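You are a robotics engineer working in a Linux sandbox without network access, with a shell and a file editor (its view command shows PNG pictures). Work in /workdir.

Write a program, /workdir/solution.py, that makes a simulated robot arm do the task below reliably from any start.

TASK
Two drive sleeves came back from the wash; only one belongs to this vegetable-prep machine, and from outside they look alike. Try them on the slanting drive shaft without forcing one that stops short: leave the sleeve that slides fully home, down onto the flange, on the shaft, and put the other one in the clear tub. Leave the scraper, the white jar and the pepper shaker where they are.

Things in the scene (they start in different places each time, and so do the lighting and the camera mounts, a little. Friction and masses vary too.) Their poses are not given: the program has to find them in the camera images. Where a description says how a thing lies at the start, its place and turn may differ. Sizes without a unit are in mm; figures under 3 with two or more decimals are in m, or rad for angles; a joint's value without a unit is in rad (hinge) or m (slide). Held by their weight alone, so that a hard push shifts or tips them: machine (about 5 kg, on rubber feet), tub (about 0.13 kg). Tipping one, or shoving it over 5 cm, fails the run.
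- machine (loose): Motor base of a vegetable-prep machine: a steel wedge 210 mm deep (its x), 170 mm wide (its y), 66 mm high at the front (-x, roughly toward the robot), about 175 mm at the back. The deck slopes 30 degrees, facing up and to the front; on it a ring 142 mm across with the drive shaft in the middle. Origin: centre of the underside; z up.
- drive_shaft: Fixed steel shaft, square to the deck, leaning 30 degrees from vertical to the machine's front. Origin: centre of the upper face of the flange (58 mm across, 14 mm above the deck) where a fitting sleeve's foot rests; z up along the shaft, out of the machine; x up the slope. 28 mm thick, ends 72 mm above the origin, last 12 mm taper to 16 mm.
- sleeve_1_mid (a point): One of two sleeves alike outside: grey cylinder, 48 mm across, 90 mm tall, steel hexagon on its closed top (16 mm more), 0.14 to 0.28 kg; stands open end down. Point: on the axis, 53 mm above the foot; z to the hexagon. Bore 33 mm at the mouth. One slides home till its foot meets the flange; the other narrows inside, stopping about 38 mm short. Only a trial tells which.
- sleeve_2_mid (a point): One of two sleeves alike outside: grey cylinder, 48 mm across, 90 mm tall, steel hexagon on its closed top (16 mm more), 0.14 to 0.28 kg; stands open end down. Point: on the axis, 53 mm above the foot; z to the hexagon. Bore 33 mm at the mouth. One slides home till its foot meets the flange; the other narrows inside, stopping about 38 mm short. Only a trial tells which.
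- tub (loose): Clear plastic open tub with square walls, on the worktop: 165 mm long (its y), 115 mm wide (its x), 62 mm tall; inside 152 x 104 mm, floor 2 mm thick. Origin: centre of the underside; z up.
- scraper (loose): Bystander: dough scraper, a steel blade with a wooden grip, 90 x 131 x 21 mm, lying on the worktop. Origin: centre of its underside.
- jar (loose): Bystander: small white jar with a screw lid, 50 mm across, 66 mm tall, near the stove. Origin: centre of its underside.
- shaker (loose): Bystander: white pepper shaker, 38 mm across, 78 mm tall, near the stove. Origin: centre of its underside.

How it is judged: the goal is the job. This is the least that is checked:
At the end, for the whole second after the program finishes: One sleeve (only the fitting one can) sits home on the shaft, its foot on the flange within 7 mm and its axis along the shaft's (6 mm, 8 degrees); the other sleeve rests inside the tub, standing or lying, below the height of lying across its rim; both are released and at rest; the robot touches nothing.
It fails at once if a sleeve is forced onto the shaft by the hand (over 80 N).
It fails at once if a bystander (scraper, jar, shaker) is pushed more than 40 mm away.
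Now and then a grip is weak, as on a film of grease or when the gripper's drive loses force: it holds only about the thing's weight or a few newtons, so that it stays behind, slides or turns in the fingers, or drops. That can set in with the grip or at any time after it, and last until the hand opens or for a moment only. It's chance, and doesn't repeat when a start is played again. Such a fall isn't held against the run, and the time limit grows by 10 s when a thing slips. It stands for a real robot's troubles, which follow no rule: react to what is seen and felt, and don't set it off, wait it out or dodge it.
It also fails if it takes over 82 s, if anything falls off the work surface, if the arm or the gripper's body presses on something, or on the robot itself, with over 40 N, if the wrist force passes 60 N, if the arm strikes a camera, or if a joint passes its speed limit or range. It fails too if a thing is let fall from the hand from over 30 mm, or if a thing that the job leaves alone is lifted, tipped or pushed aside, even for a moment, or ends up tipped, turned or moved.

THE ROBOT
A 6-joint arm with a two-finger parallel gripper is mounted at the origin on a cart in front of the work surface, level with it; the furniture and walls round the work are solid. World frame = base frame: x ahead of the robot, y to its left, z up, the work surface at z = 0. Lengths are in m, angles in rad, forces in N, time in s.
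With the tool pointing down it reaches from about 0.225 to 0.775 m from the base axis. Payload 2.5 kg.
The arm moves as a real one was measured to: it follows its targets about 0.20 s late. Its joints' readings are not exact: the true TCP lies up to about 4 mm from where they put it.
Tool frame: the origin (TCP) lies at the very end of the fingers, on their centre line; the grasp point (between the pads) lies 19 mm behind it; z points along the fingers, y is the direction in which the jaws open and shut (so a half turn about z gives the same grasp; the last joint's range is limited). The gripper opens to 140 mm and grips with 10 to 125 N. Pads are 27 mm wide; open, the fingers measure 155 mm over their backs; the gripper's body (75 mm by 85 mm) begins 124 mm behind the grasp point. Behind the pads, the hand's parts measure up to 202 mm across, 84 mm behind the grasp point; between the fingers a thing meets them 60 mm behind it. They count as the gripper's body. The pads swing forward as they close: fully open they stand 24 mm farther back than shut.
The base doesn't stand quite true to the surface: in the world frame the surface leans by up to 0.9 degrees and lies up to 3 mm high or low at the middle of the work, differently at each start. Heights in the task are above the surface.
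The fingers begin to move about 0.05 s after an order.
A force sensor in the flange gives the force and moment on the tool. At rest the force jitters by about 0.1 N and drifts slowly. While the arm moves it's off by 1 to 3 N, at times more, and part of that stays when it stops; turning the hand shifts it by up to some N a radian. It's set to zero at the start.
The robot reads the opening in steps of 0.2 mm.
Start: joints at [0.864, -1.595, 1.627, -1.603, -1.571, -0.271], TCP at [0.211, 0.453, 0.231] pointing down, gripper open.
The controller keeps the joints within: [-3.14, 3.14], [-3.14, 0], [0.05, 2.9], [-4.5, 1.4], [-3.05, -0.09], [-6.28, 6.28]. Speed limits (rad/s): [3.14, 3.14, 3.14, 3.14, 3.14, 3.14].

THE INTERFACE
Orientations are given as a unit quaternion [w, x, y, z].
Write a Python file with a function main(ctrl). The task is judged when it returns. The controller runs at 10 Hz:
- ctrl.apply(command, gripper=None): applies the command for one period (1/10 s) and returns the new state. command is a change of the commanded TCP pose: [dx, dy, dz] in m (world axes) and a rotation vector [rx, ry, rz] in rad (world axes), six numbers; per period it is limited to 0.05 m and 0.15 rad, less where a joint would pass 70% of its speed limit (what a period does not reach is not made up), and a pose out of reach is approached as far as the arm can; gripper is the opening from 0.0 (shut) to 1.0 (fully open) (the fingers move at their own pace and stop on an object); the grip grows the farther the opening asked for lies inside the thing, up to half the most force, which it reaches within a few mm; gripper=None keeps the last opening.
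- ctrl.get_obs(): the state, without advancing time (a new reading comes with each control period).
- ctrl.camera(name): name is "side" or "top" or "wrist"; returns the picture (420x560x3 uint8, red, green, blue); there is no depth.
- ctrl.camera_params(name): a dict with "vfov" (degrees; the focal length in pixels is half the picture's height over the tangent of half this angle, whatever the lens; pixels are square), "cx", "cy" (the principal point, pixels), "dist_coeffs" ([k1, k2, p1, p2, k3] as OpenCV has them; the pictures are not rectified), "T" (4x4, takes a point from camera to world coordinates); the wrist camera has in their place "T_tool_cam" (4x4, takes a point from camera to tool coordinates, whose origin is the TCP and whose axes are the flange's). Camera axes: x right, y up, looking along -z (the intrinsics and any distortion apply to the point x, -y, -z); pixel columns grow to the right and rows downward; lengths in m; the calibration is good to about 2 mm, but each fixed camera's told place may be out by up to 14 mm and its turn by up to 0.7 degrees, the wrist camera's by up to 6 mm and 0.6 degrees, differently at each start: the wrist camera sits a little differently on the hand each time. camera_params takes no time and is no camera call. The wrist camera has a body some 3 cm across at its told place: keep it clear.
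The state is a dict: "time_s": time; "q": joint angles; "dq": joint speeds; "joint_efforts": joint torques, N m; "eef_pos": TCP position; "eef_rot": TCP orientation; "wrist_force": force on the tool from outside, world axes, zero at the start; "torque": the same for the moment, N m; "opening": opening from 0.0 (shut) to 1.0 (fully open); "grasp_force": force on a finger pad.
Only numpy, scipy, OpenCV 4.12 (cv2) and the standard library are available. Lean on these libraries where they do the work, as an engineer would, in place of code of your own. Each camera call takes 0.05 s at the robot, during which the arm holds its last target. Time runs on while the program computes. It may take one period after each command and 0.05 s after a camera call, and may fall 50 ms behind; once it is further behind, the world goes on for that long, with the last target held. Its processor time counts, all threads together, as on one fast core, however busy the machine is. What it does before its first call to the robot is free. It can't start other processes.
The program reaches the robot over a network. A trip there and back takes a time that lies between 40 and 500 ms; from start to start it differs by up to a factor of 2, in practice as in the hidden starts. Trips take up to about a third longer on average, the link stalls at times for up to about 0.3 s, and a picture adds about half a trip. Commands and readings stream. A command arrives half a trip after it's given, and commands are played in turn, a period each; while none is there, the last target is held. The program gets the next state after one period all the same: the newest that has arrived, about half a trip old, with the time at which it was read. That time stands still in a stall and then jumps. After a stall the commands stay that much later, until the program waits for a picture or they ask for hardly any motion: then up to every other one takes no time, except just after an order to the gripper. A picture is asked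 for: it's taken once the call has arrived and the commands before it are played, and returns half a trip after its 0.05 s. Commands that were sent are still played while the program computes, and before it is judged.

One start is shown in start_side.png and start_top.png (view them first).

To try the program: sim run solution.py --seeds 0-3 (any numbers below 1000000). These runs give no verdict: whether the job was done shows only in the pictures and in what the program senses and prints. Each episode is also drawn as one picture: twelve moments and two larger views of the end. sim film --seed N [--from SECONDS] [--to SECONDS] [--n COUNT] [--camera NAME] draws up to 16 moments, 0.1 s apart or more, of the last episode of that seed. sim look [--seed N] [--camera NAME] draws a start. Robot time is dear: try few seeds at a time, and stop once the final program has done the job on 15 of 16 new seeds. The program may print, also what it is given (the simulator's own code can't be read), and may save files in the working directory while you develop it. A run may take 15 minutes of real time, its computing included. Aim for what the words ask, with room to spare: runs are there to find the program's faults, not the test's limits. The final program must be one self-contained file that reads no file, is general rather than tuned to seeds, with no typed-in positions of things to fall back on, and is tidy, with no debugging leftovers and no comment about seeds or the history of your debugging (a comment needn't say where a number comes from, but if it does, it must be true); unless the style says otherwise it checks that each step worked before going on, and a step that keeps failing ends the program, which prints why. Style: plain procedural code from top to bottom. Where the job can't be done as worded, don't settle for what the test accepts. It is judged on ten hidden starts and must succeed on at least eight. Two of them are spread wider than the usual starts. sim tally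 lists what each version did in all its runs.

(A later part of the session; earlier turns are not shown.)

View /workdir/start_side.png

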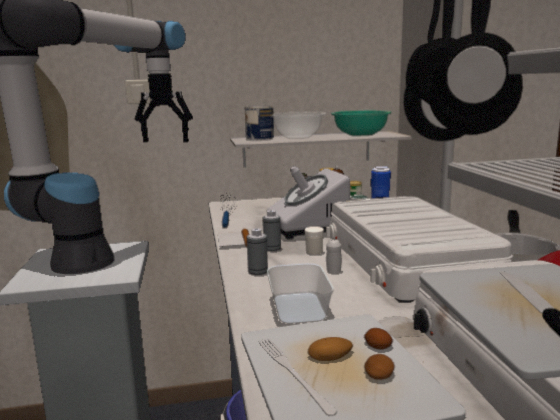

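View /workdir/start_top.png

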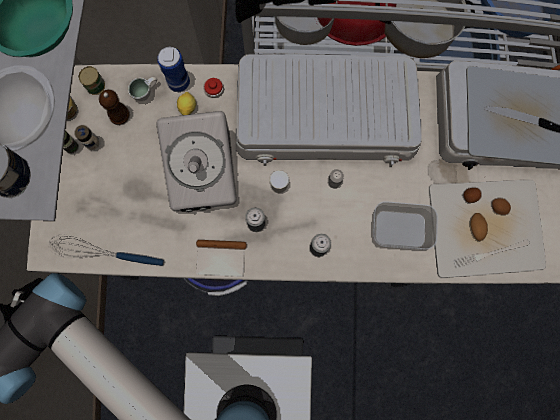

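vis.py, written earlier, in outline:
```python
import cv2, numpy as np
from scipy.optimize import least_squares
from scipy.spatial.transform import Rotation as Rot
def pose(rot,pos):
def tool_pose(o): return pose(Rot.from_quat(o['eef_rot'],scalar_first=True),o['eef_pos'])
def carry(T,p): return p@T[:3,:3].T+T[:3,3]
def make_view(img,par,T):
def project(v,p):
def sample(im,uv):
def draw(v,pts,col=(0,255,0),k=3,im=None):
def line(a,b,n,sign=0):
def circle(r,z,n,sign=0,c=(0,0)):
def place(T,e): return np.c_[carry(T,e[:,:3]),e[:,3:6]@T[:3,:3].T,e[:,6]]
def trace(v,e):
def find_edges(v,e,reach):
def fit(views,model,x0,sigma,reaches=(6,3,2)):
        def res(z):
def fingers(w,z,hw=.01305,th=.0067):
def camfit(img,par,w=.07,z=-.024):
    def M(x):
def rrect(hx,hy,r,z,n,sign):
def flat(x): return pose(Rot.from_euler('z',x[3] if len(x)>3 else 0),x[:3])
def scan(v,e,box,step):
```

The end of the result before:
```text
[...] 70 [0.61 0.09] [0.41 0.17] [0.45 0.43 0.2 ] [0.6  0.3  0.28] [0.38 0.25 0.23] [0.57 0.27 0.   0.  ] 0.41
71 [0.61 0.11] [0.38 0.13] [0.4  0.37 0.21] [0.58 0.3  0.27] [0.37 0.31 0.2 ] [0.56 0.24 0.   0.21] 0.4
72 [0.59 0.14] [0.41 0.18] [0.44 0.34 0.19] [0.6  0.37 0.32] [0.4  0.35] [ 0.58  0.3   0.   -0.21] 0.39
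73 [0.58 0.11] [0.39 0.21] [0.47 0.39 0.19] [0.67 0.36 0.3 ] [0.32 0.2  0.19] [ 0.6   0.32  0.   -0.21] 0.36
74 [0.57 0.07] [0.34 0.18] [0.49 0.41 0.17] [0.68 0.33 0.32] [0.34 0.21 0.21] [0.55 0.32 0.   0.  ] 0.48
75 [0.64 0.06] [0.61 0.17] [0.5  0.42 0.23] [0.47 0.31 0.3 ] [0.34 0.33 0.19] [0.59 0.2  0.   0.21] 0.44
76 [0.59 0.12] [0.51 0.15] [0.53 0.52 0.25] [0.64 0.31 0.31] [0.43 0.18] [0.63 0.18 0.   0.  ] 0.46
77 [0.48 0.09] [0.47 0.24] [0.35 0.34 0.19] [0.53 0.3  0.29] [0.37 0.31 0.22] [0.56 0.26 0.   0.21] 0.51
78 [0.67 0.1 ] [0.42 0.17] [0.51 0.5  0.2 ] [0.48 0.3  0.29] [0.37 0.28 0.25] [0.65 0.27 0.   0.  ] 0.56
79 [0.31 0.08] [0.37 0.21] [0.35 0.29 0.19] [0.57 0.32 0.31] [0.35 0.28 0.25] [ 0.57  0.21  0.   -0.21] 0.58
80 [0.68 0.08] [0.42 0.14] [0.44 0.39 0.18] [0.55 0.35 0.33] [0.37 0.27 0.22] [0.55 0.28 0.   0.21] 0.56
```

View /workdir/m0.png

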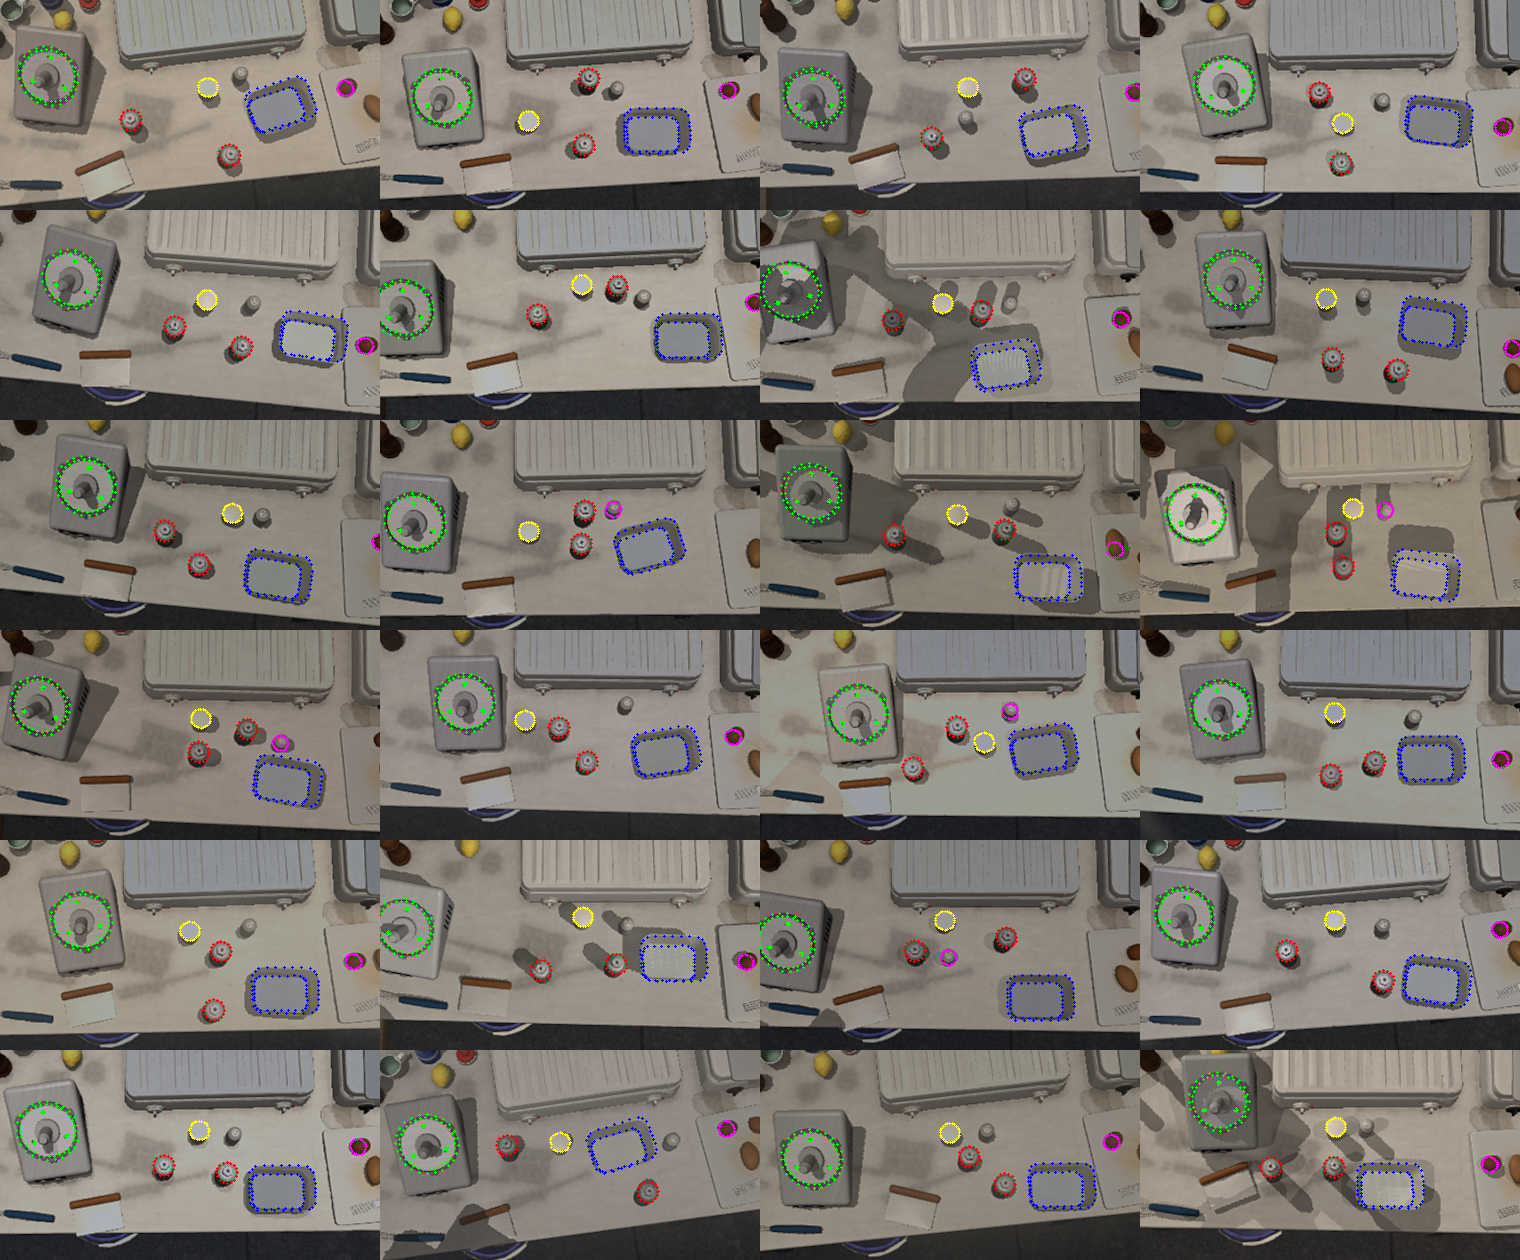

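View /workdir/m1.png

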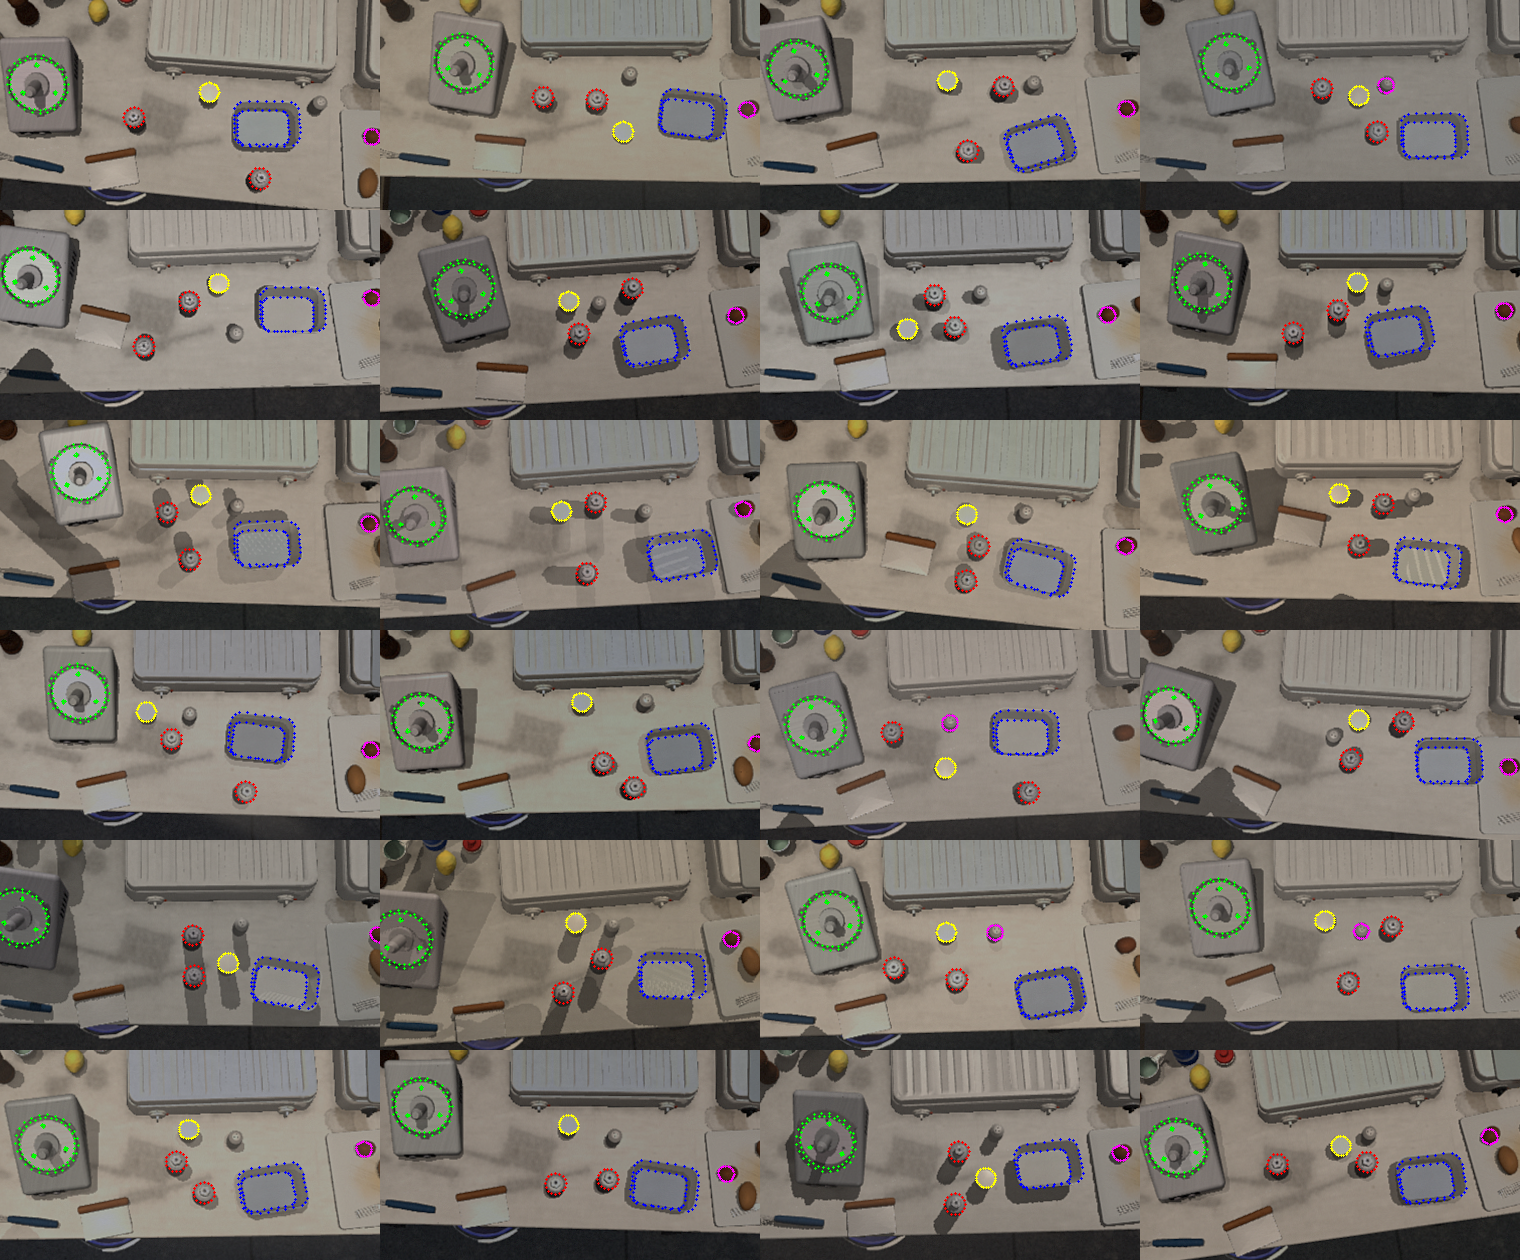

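```bash
cd /workdir; cat > body2.py <<'E'
import pickle
from scipy.ndimage import uniform_filter1d
from scipy.spatial.transform import Slerp
np.set_printoptions(precision=2,suppress=True,linewidth=200)
TUB=np.vstack([rrect(.0555,.0803,.0285,.062,5,1),rrect(.0443,.0657,.0207,.002,5,-1)])
SLV=np.vstack([circle(.0237,.088,16,0),circle(.0186,.090,16,-1),circle(.0039,.106,10,1)])
SCREWS=np.vstack([circle(.0035,-.0115,10,1,(.045*np.cos(a),.045*np.sin(a))) for a in (0,2.0944,-2.0944)])
DECK=np.vstack([circle(.071,-.003,36,0),circle(.066,-.003,36,0),circle(.008,.072,14,0),circle(.014,.06,14,0),SCREWS])
TILT=pose(Rot.from_euler('y',-30,degrees=True),[0,0,0])
RING=place(TILT,np.vstack([circle(.072,-.003,24,1),circle(.064,-.006,32,-1),SCREWS[::2]]))
FLIP=np.diag([1,-1,-1,1.])
def sh(x=0,y=0,z=0): return pose(Rot.identity(),[x,y,z])
def shaft(x): return pose(Rot.from_euler('ZYX',[x[3],-np.pi/6+x[4],x[5]]),x[:3])
def main(ctrl):
    D={'par':{n:ctrl.camera_params(n) for n in ('top','side','wrist')},'shots':[],'log':[]}
    A={'cmd':tool_pose(ctrl.get_obs()),'Tc':D['par']['wrist']['T_tool_cam']}
    def look(n='wrist'):
        im=ctrl.camera(n); o=ctrl.get_obs(); D['shots'].append((n,im,o))
        return make_view(im,D['par'][n],tool_pose(o)@A['Tc'] if n=='wrist' else D['par'][n]['T'])
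    def step(T=None,g=None):
        T=A['cmd'] if T is None else T
        o=ctrl.apply(np.r_[T[:3,3]-A['cmd'][:3,3],Rot.from_matrix(T[:3,:3]@A['cmd'][:3,:3].T).as_rotvec()],g); A['cmd']=T; D['log'].append((o,T)); return o
    def move(W,v=.35,g=None):
        W=np.array([A['cmd']]+W); R=Rot.from_matrix(W[:,:3,:3])
        t=np.r_[0,np.cumsum(np.maximum(np.linalg.norm(np.diff(W[:,:3,3],axis=0),axis=1)/v,(R[1:]*R[:-1].inv()).magnitude()/1.1)+1e-3)]
        ts=np.clip(np.arange(-.1,t[-1]+.3,.1),0,t[-1])
        P=uniform_filter1d(np.array([np.interp(ts,t,W[:,i,3]) for i in range(3)]).T,5,axis=0,mode='nearest')
        M=Rot.from_matrix(uniform_filter1d(Slerp(t,R)(ts).as_matrix(),5,axis=0,mode='nearest'))
        for p,r in zip(P,M): step(pose(r,p),g)
        for i in range(12):
            o=step(W[-1],g)
            if np.linalg.norm(o['eef_pos']-W[-1][:3,3])<.001: break
        print('t',o['time_s'],i,o['wrist_force'])
    try:
        top=look('top')
        (_,m),=search(top,RING,.134,(.35,.8,-.1,.5),.004,np.radians([-24,-12,0,12,24]))
        s=search(top,SLV,0,(.28,.68,-.55,.2),.002,count=2,apart=.04)
        move([sh(z=.05)@A['cmd'],flat(m)@TILT@sh(x=-.02,z=.16)@FLIP]); look()
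        A['Tc']=camfit(D['shots'][-1][1],D['par']['wrist']); v=make_view(D['shots'][-1][1],D['par']['wrist'],tool_pose(D['shots'][-1][2])@A['Tc'])
        (sc,m),=search(v,RING,.134,(m[0]-.05,m[0]+.05,m[1]-.05,m[1]+.05),.0015,m[3]+np.radians(np.arange(-12,13,3)))
        x,f,r=fit([v],lambda x,v:place(shaft(x),DECK),np.r_[m,0,0],[.005,.005,.005,.05,.008,.008],(5,3,2)); print(sc,x*1000,f,r)
        move([shaft(x)@sh(z=.115)@FLIP]); v=look()
        x,f,r=fit([v],lambda x,v:place(shaft(x),DECK),x,[.003,.003,.003,.02,.008,.008],(4,2)); print(x*1000,f,r)
        S=shaft(x)
        V=[]
        for y in (-.05,-.27):
            move([flat([.38,y,.4])@pose(Rot.from_euler('y',-18,degrees=True),[0,0,0])@FLIP]); V.append(look())
        p=s[0][1]
        move([flat([p[0],p[1],.15])@FLIP],g=1.); v=look()
        (sc,p),=search(v,SLV,0,(p[0]-.04,p[0]+.04,p[1]-.04,p[1]+.04),.001)
        p,f,r=fit([v],lambda x,v:place(flat(x),SLV),p[:3],[.003,.003,.004],(4,2)); print(sc,p*1000,f,r)
        move([flat([p[0],p[1],.13])@FLIP],g=.5)
        move([flat(p+[0,0,.045])@FLIP],.12); look()
        for w in (50,48,47.5,47,46.5,46,45,44):
            for i in range(4): o=step(g=w/140)
            print(w,o['opening']*140,o['grasp_force'],o['wrist_force'])
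        look()
        move([flat(p+[0,0,.075])@FLIP],.1); look()
        move([flat(p+[0,0,.29])@FLIP,S@sh(z=.045+.11)@FLIP,S@sh(z=.045+.082)@FLIP],.25); look(); look('side')
        f0=np.mean([step()['wrist_force'] for i in range(3)],0)
        d=.082
        while d>-.004:
            d-=.001 if (.03<d<.046 or d<.007) else .002
            o=step(S@sh(z=.045+d)@FLIP); F=(o['wrist_force']-f0)@S[:3,:3]
            print(round(d*1000),((o['eef_pos']-S[:3,3])@S[:3,:3]-[0,0,.045])*1000,F,round(o['grasp_force'],1))
            if np.linalg.norm(F)>8: break
        for i in range(6):
            o=step(); print(((o['eef_pos']-S[:3,3])@S[:3,:3]-[0,0,.045])*1000,(o['wrist_force']-f0)@S[:3,:3])
        look();look('side')
        d+=.008; move([S@sh(z=.045+d)@FLIP],.05)
        for dx,dy in ((1,0),(-1,0),(0,1),(0,-1)):
            f0=np.mean([step()['wrist_force'] for i in range(2)],0)
            for k in range(1,16):
                o=step(S@sh(dx*k*.0005,dy*k*.0005,.045+d)@FLIP); F=(o['wrist_force']-f0)@S[:3,:3]
                if k>2: print(dx,dy,((o['eef_pos']-S[:3,3])@S[:3,:3])[:2]*1000,F)
                if np.linalg.norm(F)>5: break
            move([S@sh(z=.045+d)@FLIP],.05)
        move([S@sh(z=.045+d-.006)@FLIP],.05)
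        for i in range(5): step(g=.55)
        move([S@sh(z=.17+d)@FLIP],.15); look()
    finally:
        pickle.dump(D,open('/workdir/d/p2_%d.pkl'%int(D['par']['top']['T'][0,3]*1e6),'wb'))
E
cat vis.py body2.py > probe2.py; sim run probe2.py --seeds 0
```

```text
seed 0: stopped at 25.54 s: the force at the wrist passed 60 N (25.54 s, 0.31 s of it while the program computed)
  peaks (forces smoothed over 0.04 s; joint_speed as a share of its limit): {'wrist_N': 60.91, 'joint_speed': 0.32}
  printed:
    t 2.4333 3 [ 5.98 -6.46  4.2 ]
    0.6239613 [573.37 213.84 138.69  90.89  -1.21  11.59] 0.823076923076923 0.2303481688635642
    t 3.5917 2 [ 5.71 -5.52  4.36]
    [573.42 213.77 139.03  93.33  -2.5   10.85] 0.8076923076923077 0.23013253657858435
    t 5.5333 3 [ 6.98 -6.7   2.38]
    t 7.1833 3 [ 6.57 -6.11  2.83]
    t 9.125 4 [ 6.76 -6.7   0.33]
    0.64291006 [426.99 -93.98   5.18] 0.8809523809523809 0.3228975620038172
    t 10.175 3 [ 7.25 -6.41  0.19]
    t 11.575 2 [ 7.01 -6.48  0.09]
    50 49.949 0.0 [ 7.14 -6.45  0.02]
    48 48.357 10.410963725298643 [ 6.03 -6.37  2.94]
    47.5 48.158 15.780615443691204 [ 5.43 -6.16  3.88]
    47 47.76 21.489675784832798 [ 5.27 -6.    4.99]
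    46.5 47.561 27.54115185001865 [ 5.13 -5.92  6.22]
    46 47.163 33.857914250402246 [ 4.86 -5.91  6.6 ]
    45 46.765 47.17902233591303 [ 4.73 -5.8   8.62]
    44 46.367000000000004 60.94275889090568 [ 4.12 -5.89  9.78]
    t 16.0917 1 [ 7.02 -6.36 -2.56]
    t 19.2333 2 [ 5.76 -5.3   2.27]
    80 [-0.32  0.01 81.77] [-0.32  0.18 -0.23] 61.3
    78 [-0.36  0.03 81.37] [-0.04 -0.13  0.1 ] 61.3
    76 [-0.33  0.01 80.15] [-0.03 -0.06  0.23] 61.3
    74 [-0.34 -0.   78.45] [-0.29 -0.3  -0.05] 61.3
    72 [-0.36  0.04 76.74] [ 0.09 -0.12 -0.1 ] 61.3
    70 [-0.34  0.01 74.61] [ 0.18 -0.34 -0.08] 61.3
    68 [-0.36  0.01 72.7 ] [ 0.25 -0.22 -0.11] 61.3
    66 [-0.36 -0.01 70.74] [-0.05 -0.38 -0.3 ] 61.3
    64 [-0.37  0.04 68.79] [-0.18  0.23  0.06] 61.3
    62 [-0.36 -0.   66.8 ] [ 0.08 -0.27  0.63] 61.3
    60 [-0.4   0.01 64.95] [-0.61 -0.09 -0.12] 61.3
    58 [-0.4   0.03 62.77] [-0.1   0.01  0.06] 61.3
    56 [-0.4   0.03 60.77] [-0.04  0.04 -0.01] 61.3
    54 [-0.38  0.02 58.98] [ 0.4  -0.34  0.04] 61.3
    52 [-0.39  0.02 56.79] [0.25 0.02 0.04] 61.3
    50 [-0.35  0.03 54.83] [-0.1   0.07 -0.01] 61.3
    48 [-0.36 -0.01 52.81] [-0.26  0.3   0.2 ] 61.3
    46 [-0.4   0.03 50.79] [-0.17 -0.19 -0.31] 61.3
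    45 [-0.37  0.02 48.8 ] [-0.04  0.12 -0.18] 61.3
    44 [-0.39  0.02 47.1 ] [ 0.34 -0.08 -0.22] 61.3
    43 [-0.4  -0.   45.53] [ 0.29 -0.08  0.49] 61.3
    42 [-0.38 -0.01 44.36] [0.07 0.07 0.36] 61.3
    41 [-0.39  0.02 43.3 ] [-0.1  -0.13  0.13] 61.3
    40 [-0.37  0.01 43.14] [-0.35  0.1   0.04] 61.3
    39 [-0.37  0.01 43.14] [-0.35  0.1   0.04] 61.3
    38 [-0.42  0.03 41.  ] [0.31 0.12 0.06] 61.3
    37 [-0.37 -0.   40.63] [0.08 0.07 0.06] 61.3
    36 [-0.38  0.02 39.92] [-0.21 -0.17 -0.03] 61.3
    35 [-0.39  0.01 39.09] [-0.26 -0.31 -0.13] 61.3
    34 [-0.35  0.01 38.2 ] [-0.01  0.57 -0.28] 61.3
    33 [-0.4   0.02 37.18] [0.19 0.18 0.26] 61.3
    32 [-0.38  0.01 36.11] [-0.15 -0.22  0.34] 61.3
    31 [-0.35  0.01 35.11] [ 0.17 -0.27  0.15] 61.3
    30 [-0.39  0.01 34.13] [-0.09 -0.05  0.37] 61.3
    28 [-0.39 -0.02 33.11] [-0.06  0.1   0.08] 61.3
    26 [-0.41  0.05 32.18] [ 0.15 -0.07  0.06] 61.3
    24 [-0.39 -0.02 31.11] [-0.12  0.23  0.02] 61.3
    22 [-0.34  0.02 29.91] [-0.07 -0.36  0.07] 61.3
    20 [-0.32  0.02 28.31] [-0.23 -0.39  0.27] 61.3
    18 [-0.36  0.02 26.89] [ 0.   -0.06  0.02] 61.3
    16 [-0.36 -0.   24.45] [ 0.03 -0.05 -0.32] 61.3
    14 [-0.38  0.   22.46] [-0.29 -0.29 -0.17] 61.3
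    12 [-0.36  0.01 22.  ] [-0.34 -0.15 -0.38] 61.3
    10 [-0.36  0.01 22.  ] [-0.34 -0.15 -0.38] 61.3
    8 [-0.38  0.01 16.47] [ 0.13 -0.55  0.28] 61.3
    6 [-0.38 -0.01 14.45] [ 0.11 -0.45  0.29] 61.3
    5 [-0.4   0.01 12.62] [-0.2  -0.14  0.43] 61.3
    4 [-0.36 -0.02 10.66] [ 0.3  -0.02  0.12] 61.3
    3 [-0.41  0.01  8.47] [-0.57 -0.1   0.53] 61.3
    2 [-0.45  0.    6.65] [-0.2   0.16  0.02] 61.3
    1 [-0.43 -0.04  5.44] [-0.27  0.07  0.12] 61.3
    0 [-0.41  0.02  4.2 ] [-0.   -0.06 -0.18] 61.3
    -1 [-0.41  0.02  3.14] [-0.06 -0.08 -0.13] 61.3
    -2 [0.06 0.05 2.61] [-4.77 -0.47 19.93] 63.0
    [0.77 0.13 2.39] [-8.14 -0.24 34.8 ]
    [1.38 0.16 2.15] [-10.82  -0.66  48.21]
seed 0 drawn, picture: /workdir/pics/film_6_0.png
1 run
```

```bash
cd /workdir; ls d; python3 -c "
import cv2,numpy as np,pickle,glob
D=pickle.load(open(glob.glob('d/p2_*')[0],'rb'))
im=[s[1][:,:,::-1] for s in D['shots']]; print(len(im))
cv2.imwrite('m.png',np.vstack([np.hstack(im[1+3*i:4+3*i]) for i in range(3)]))
g=lambda a:cv2.resize((255*(a[170:420,180:400]/255)**.6).astype(np.uint8),None,fx=4,fy=4,interpolation=cv2.INTER_CUBIC)
cv2.imwrite('m2.png',np.hstack([g(im[8]),g(im[9])]))
"
```

View /workdir/m.png

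View /workdir/m2.png

```text
p1_248645.pkl
p1_251597.pkl
p1_272542.pkl
p1_279262.pkl
p2_272542.pkl
11
```

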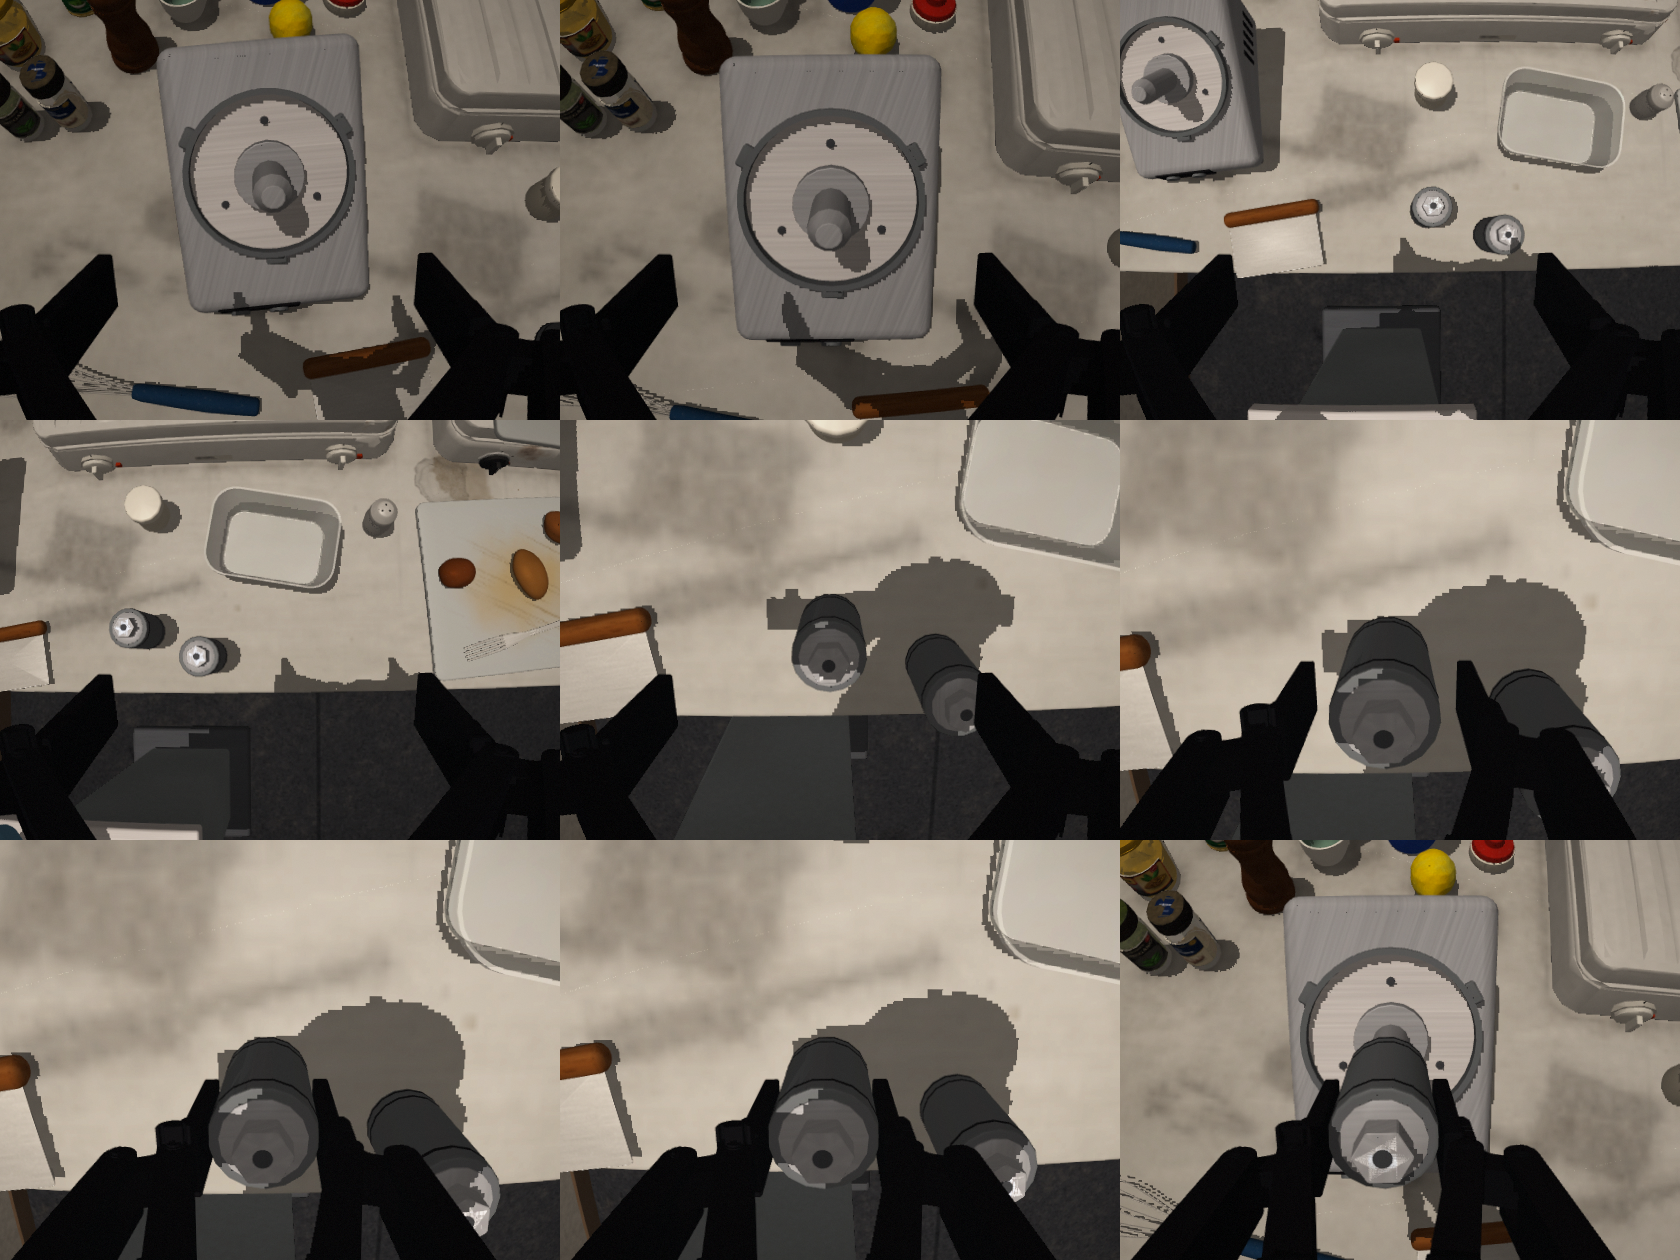

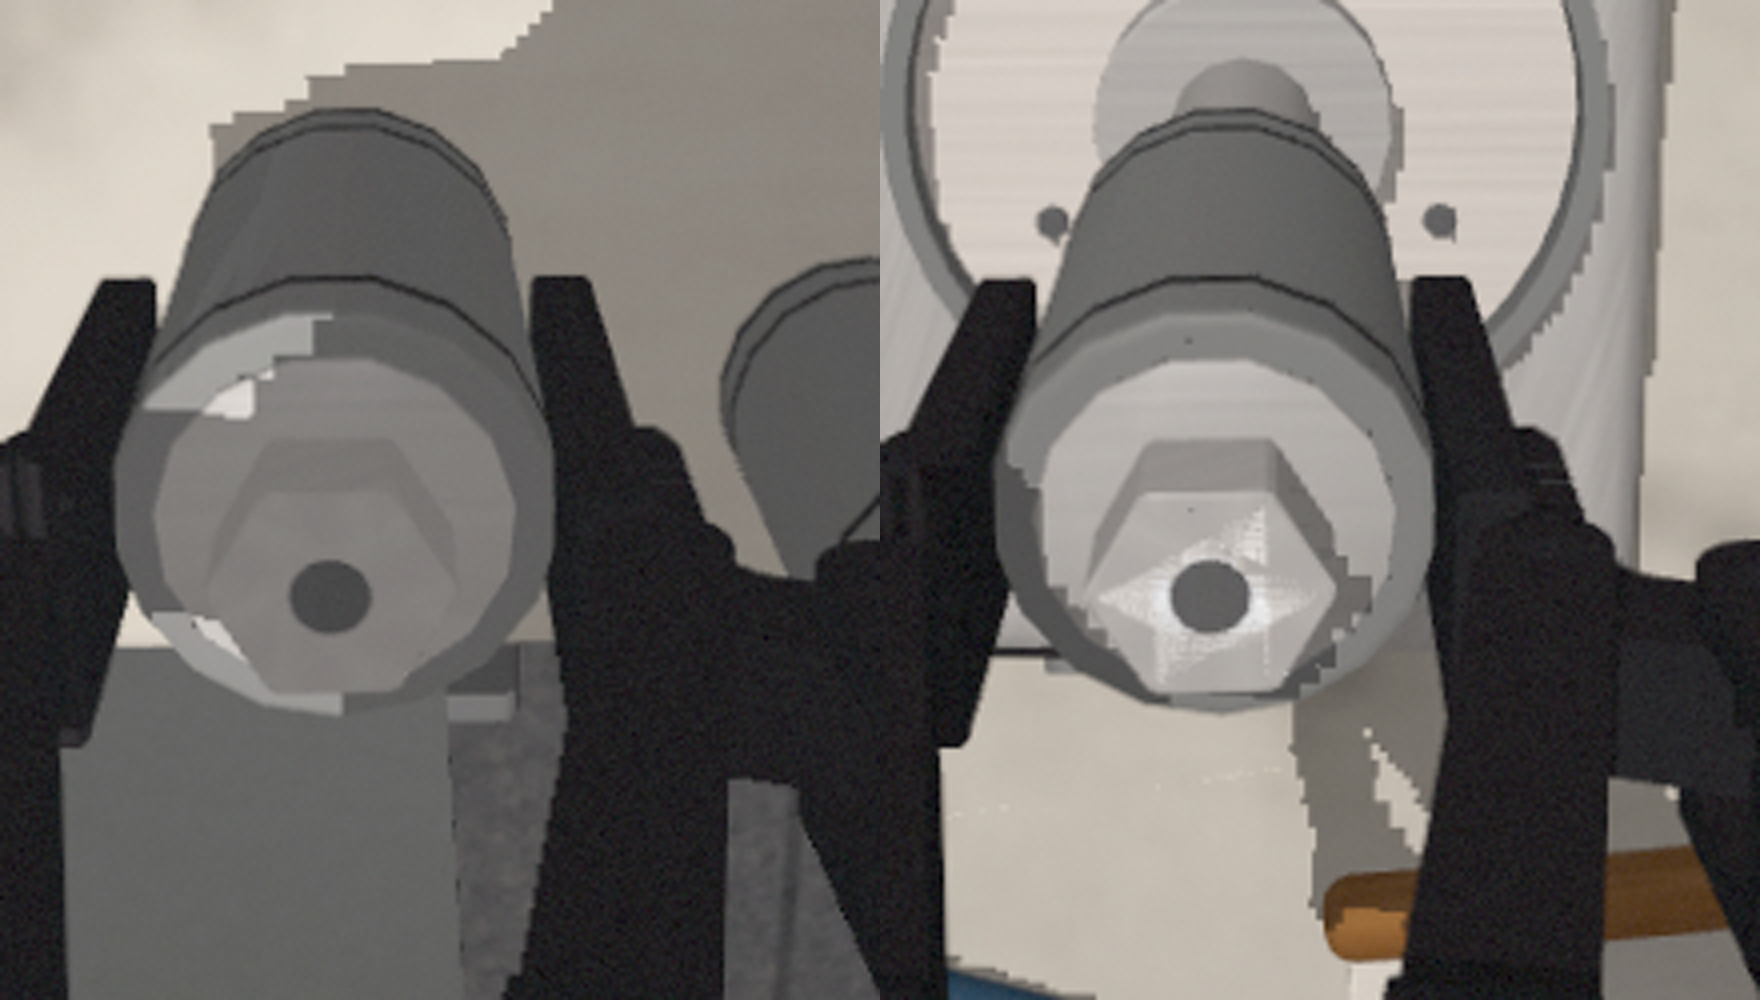

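```bash
cd /workdir; cat > t6.py <<'E'
from vis import *
import pickle
np.set_printoptions(precision=2,suppress=True,linewidth=200)
FLIP=np.diag([1,-1,-1,1.])
D=pickle.load(open('d/p2_272542.pkl','rb')); par=D['par']['wrist']
Tc=camfit(D['shots'][1][1],par)
def held(x): return pose(Rot.from_euler('YX',x[3:5]),x[:3])@FLIP
def arc(r,z,s): return circle(r,z,48,s)[np.r_[0:9,40:48]]
def shape(g):
    R=g[0]
    return np.vstack([circle(g[1],.106,16,1),circle(g[2],.0905,24,-1),circle(g[3],.0895,36,0),arc(R,g[4],-1),arc(R,g[5],1),arc(R,g[6],0),arc(R,0,1),
      line((R*.29,R*.957,0),(R*.29,R*.957,.06),8),line((R*.29,-R*.957,0),(R*.29,-R*.957,.06),8)])
ims=[]
for i in (7,8,9):
    v=make_view(D['shots'][i][1],par,Tc)
    x,f,m=fit([v],lambda x,v:place(held(x),shape(x[5:])),[0,0,.047,0,0,.0237,.0039,.0186,.0235,.077,.074,.012],[.002,.002,.004,.02,.01,.0001,.001,.001,.001,.004,.004,.004],(5,3,2,1.5))
    print(x*1000,f,m)
    v['rgb']=(255*(v['rgb']/255)**.6).astype(np.uint8)
    ims.append(draw(v,place(held(x),shape(x[5:]))[:,:3],k=5)[1100:2000,1200:1850])
cv2.imwrite('m.png',np.hstack(ims))
# worktop views rectified on several heights
out=[]
for z in (0,.06,.1):
  row=[]
  for i in (3,4):
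    v=make_view(D['shots'][i][1],par,tool_pose(D['shots'][i][2])@Tc)
    X,Y=np.mgrid[.76:.56:-.001,.15:-.55:-.001]
    im=sample(v['rgb'],project(v,np.dstack([X,Y,X*0+z])))[:,:,::-1].copy()
    im[::20,::4]=(0,0,255); row.append(im)
  out.append(np.hstack(row))
cv2.imwrite('m2.png',np.vstack(out))
E
python3 t6.py
```

View /workdir/m.png

View /workdir/m2.png

```text
[ 0.02 -0.68 44.03 -8.09 10.34 23.74  3.87 18.42 22.84 82.53 79.46  0.52] 0.91875 0.23358179300406146
[ 0.08 -0.63 44.05 -7.57  9.57 23.72  3.88 18.41 22.88 82.53 79.39  0.45] 0.90625 0.18474851744599025
[-0.04 -0.57 44.74 -5.42  8.54 23.74  3.88 18.36 22.98 82.38 79.27 10.73] 0.8875 0.24649536023577193
```

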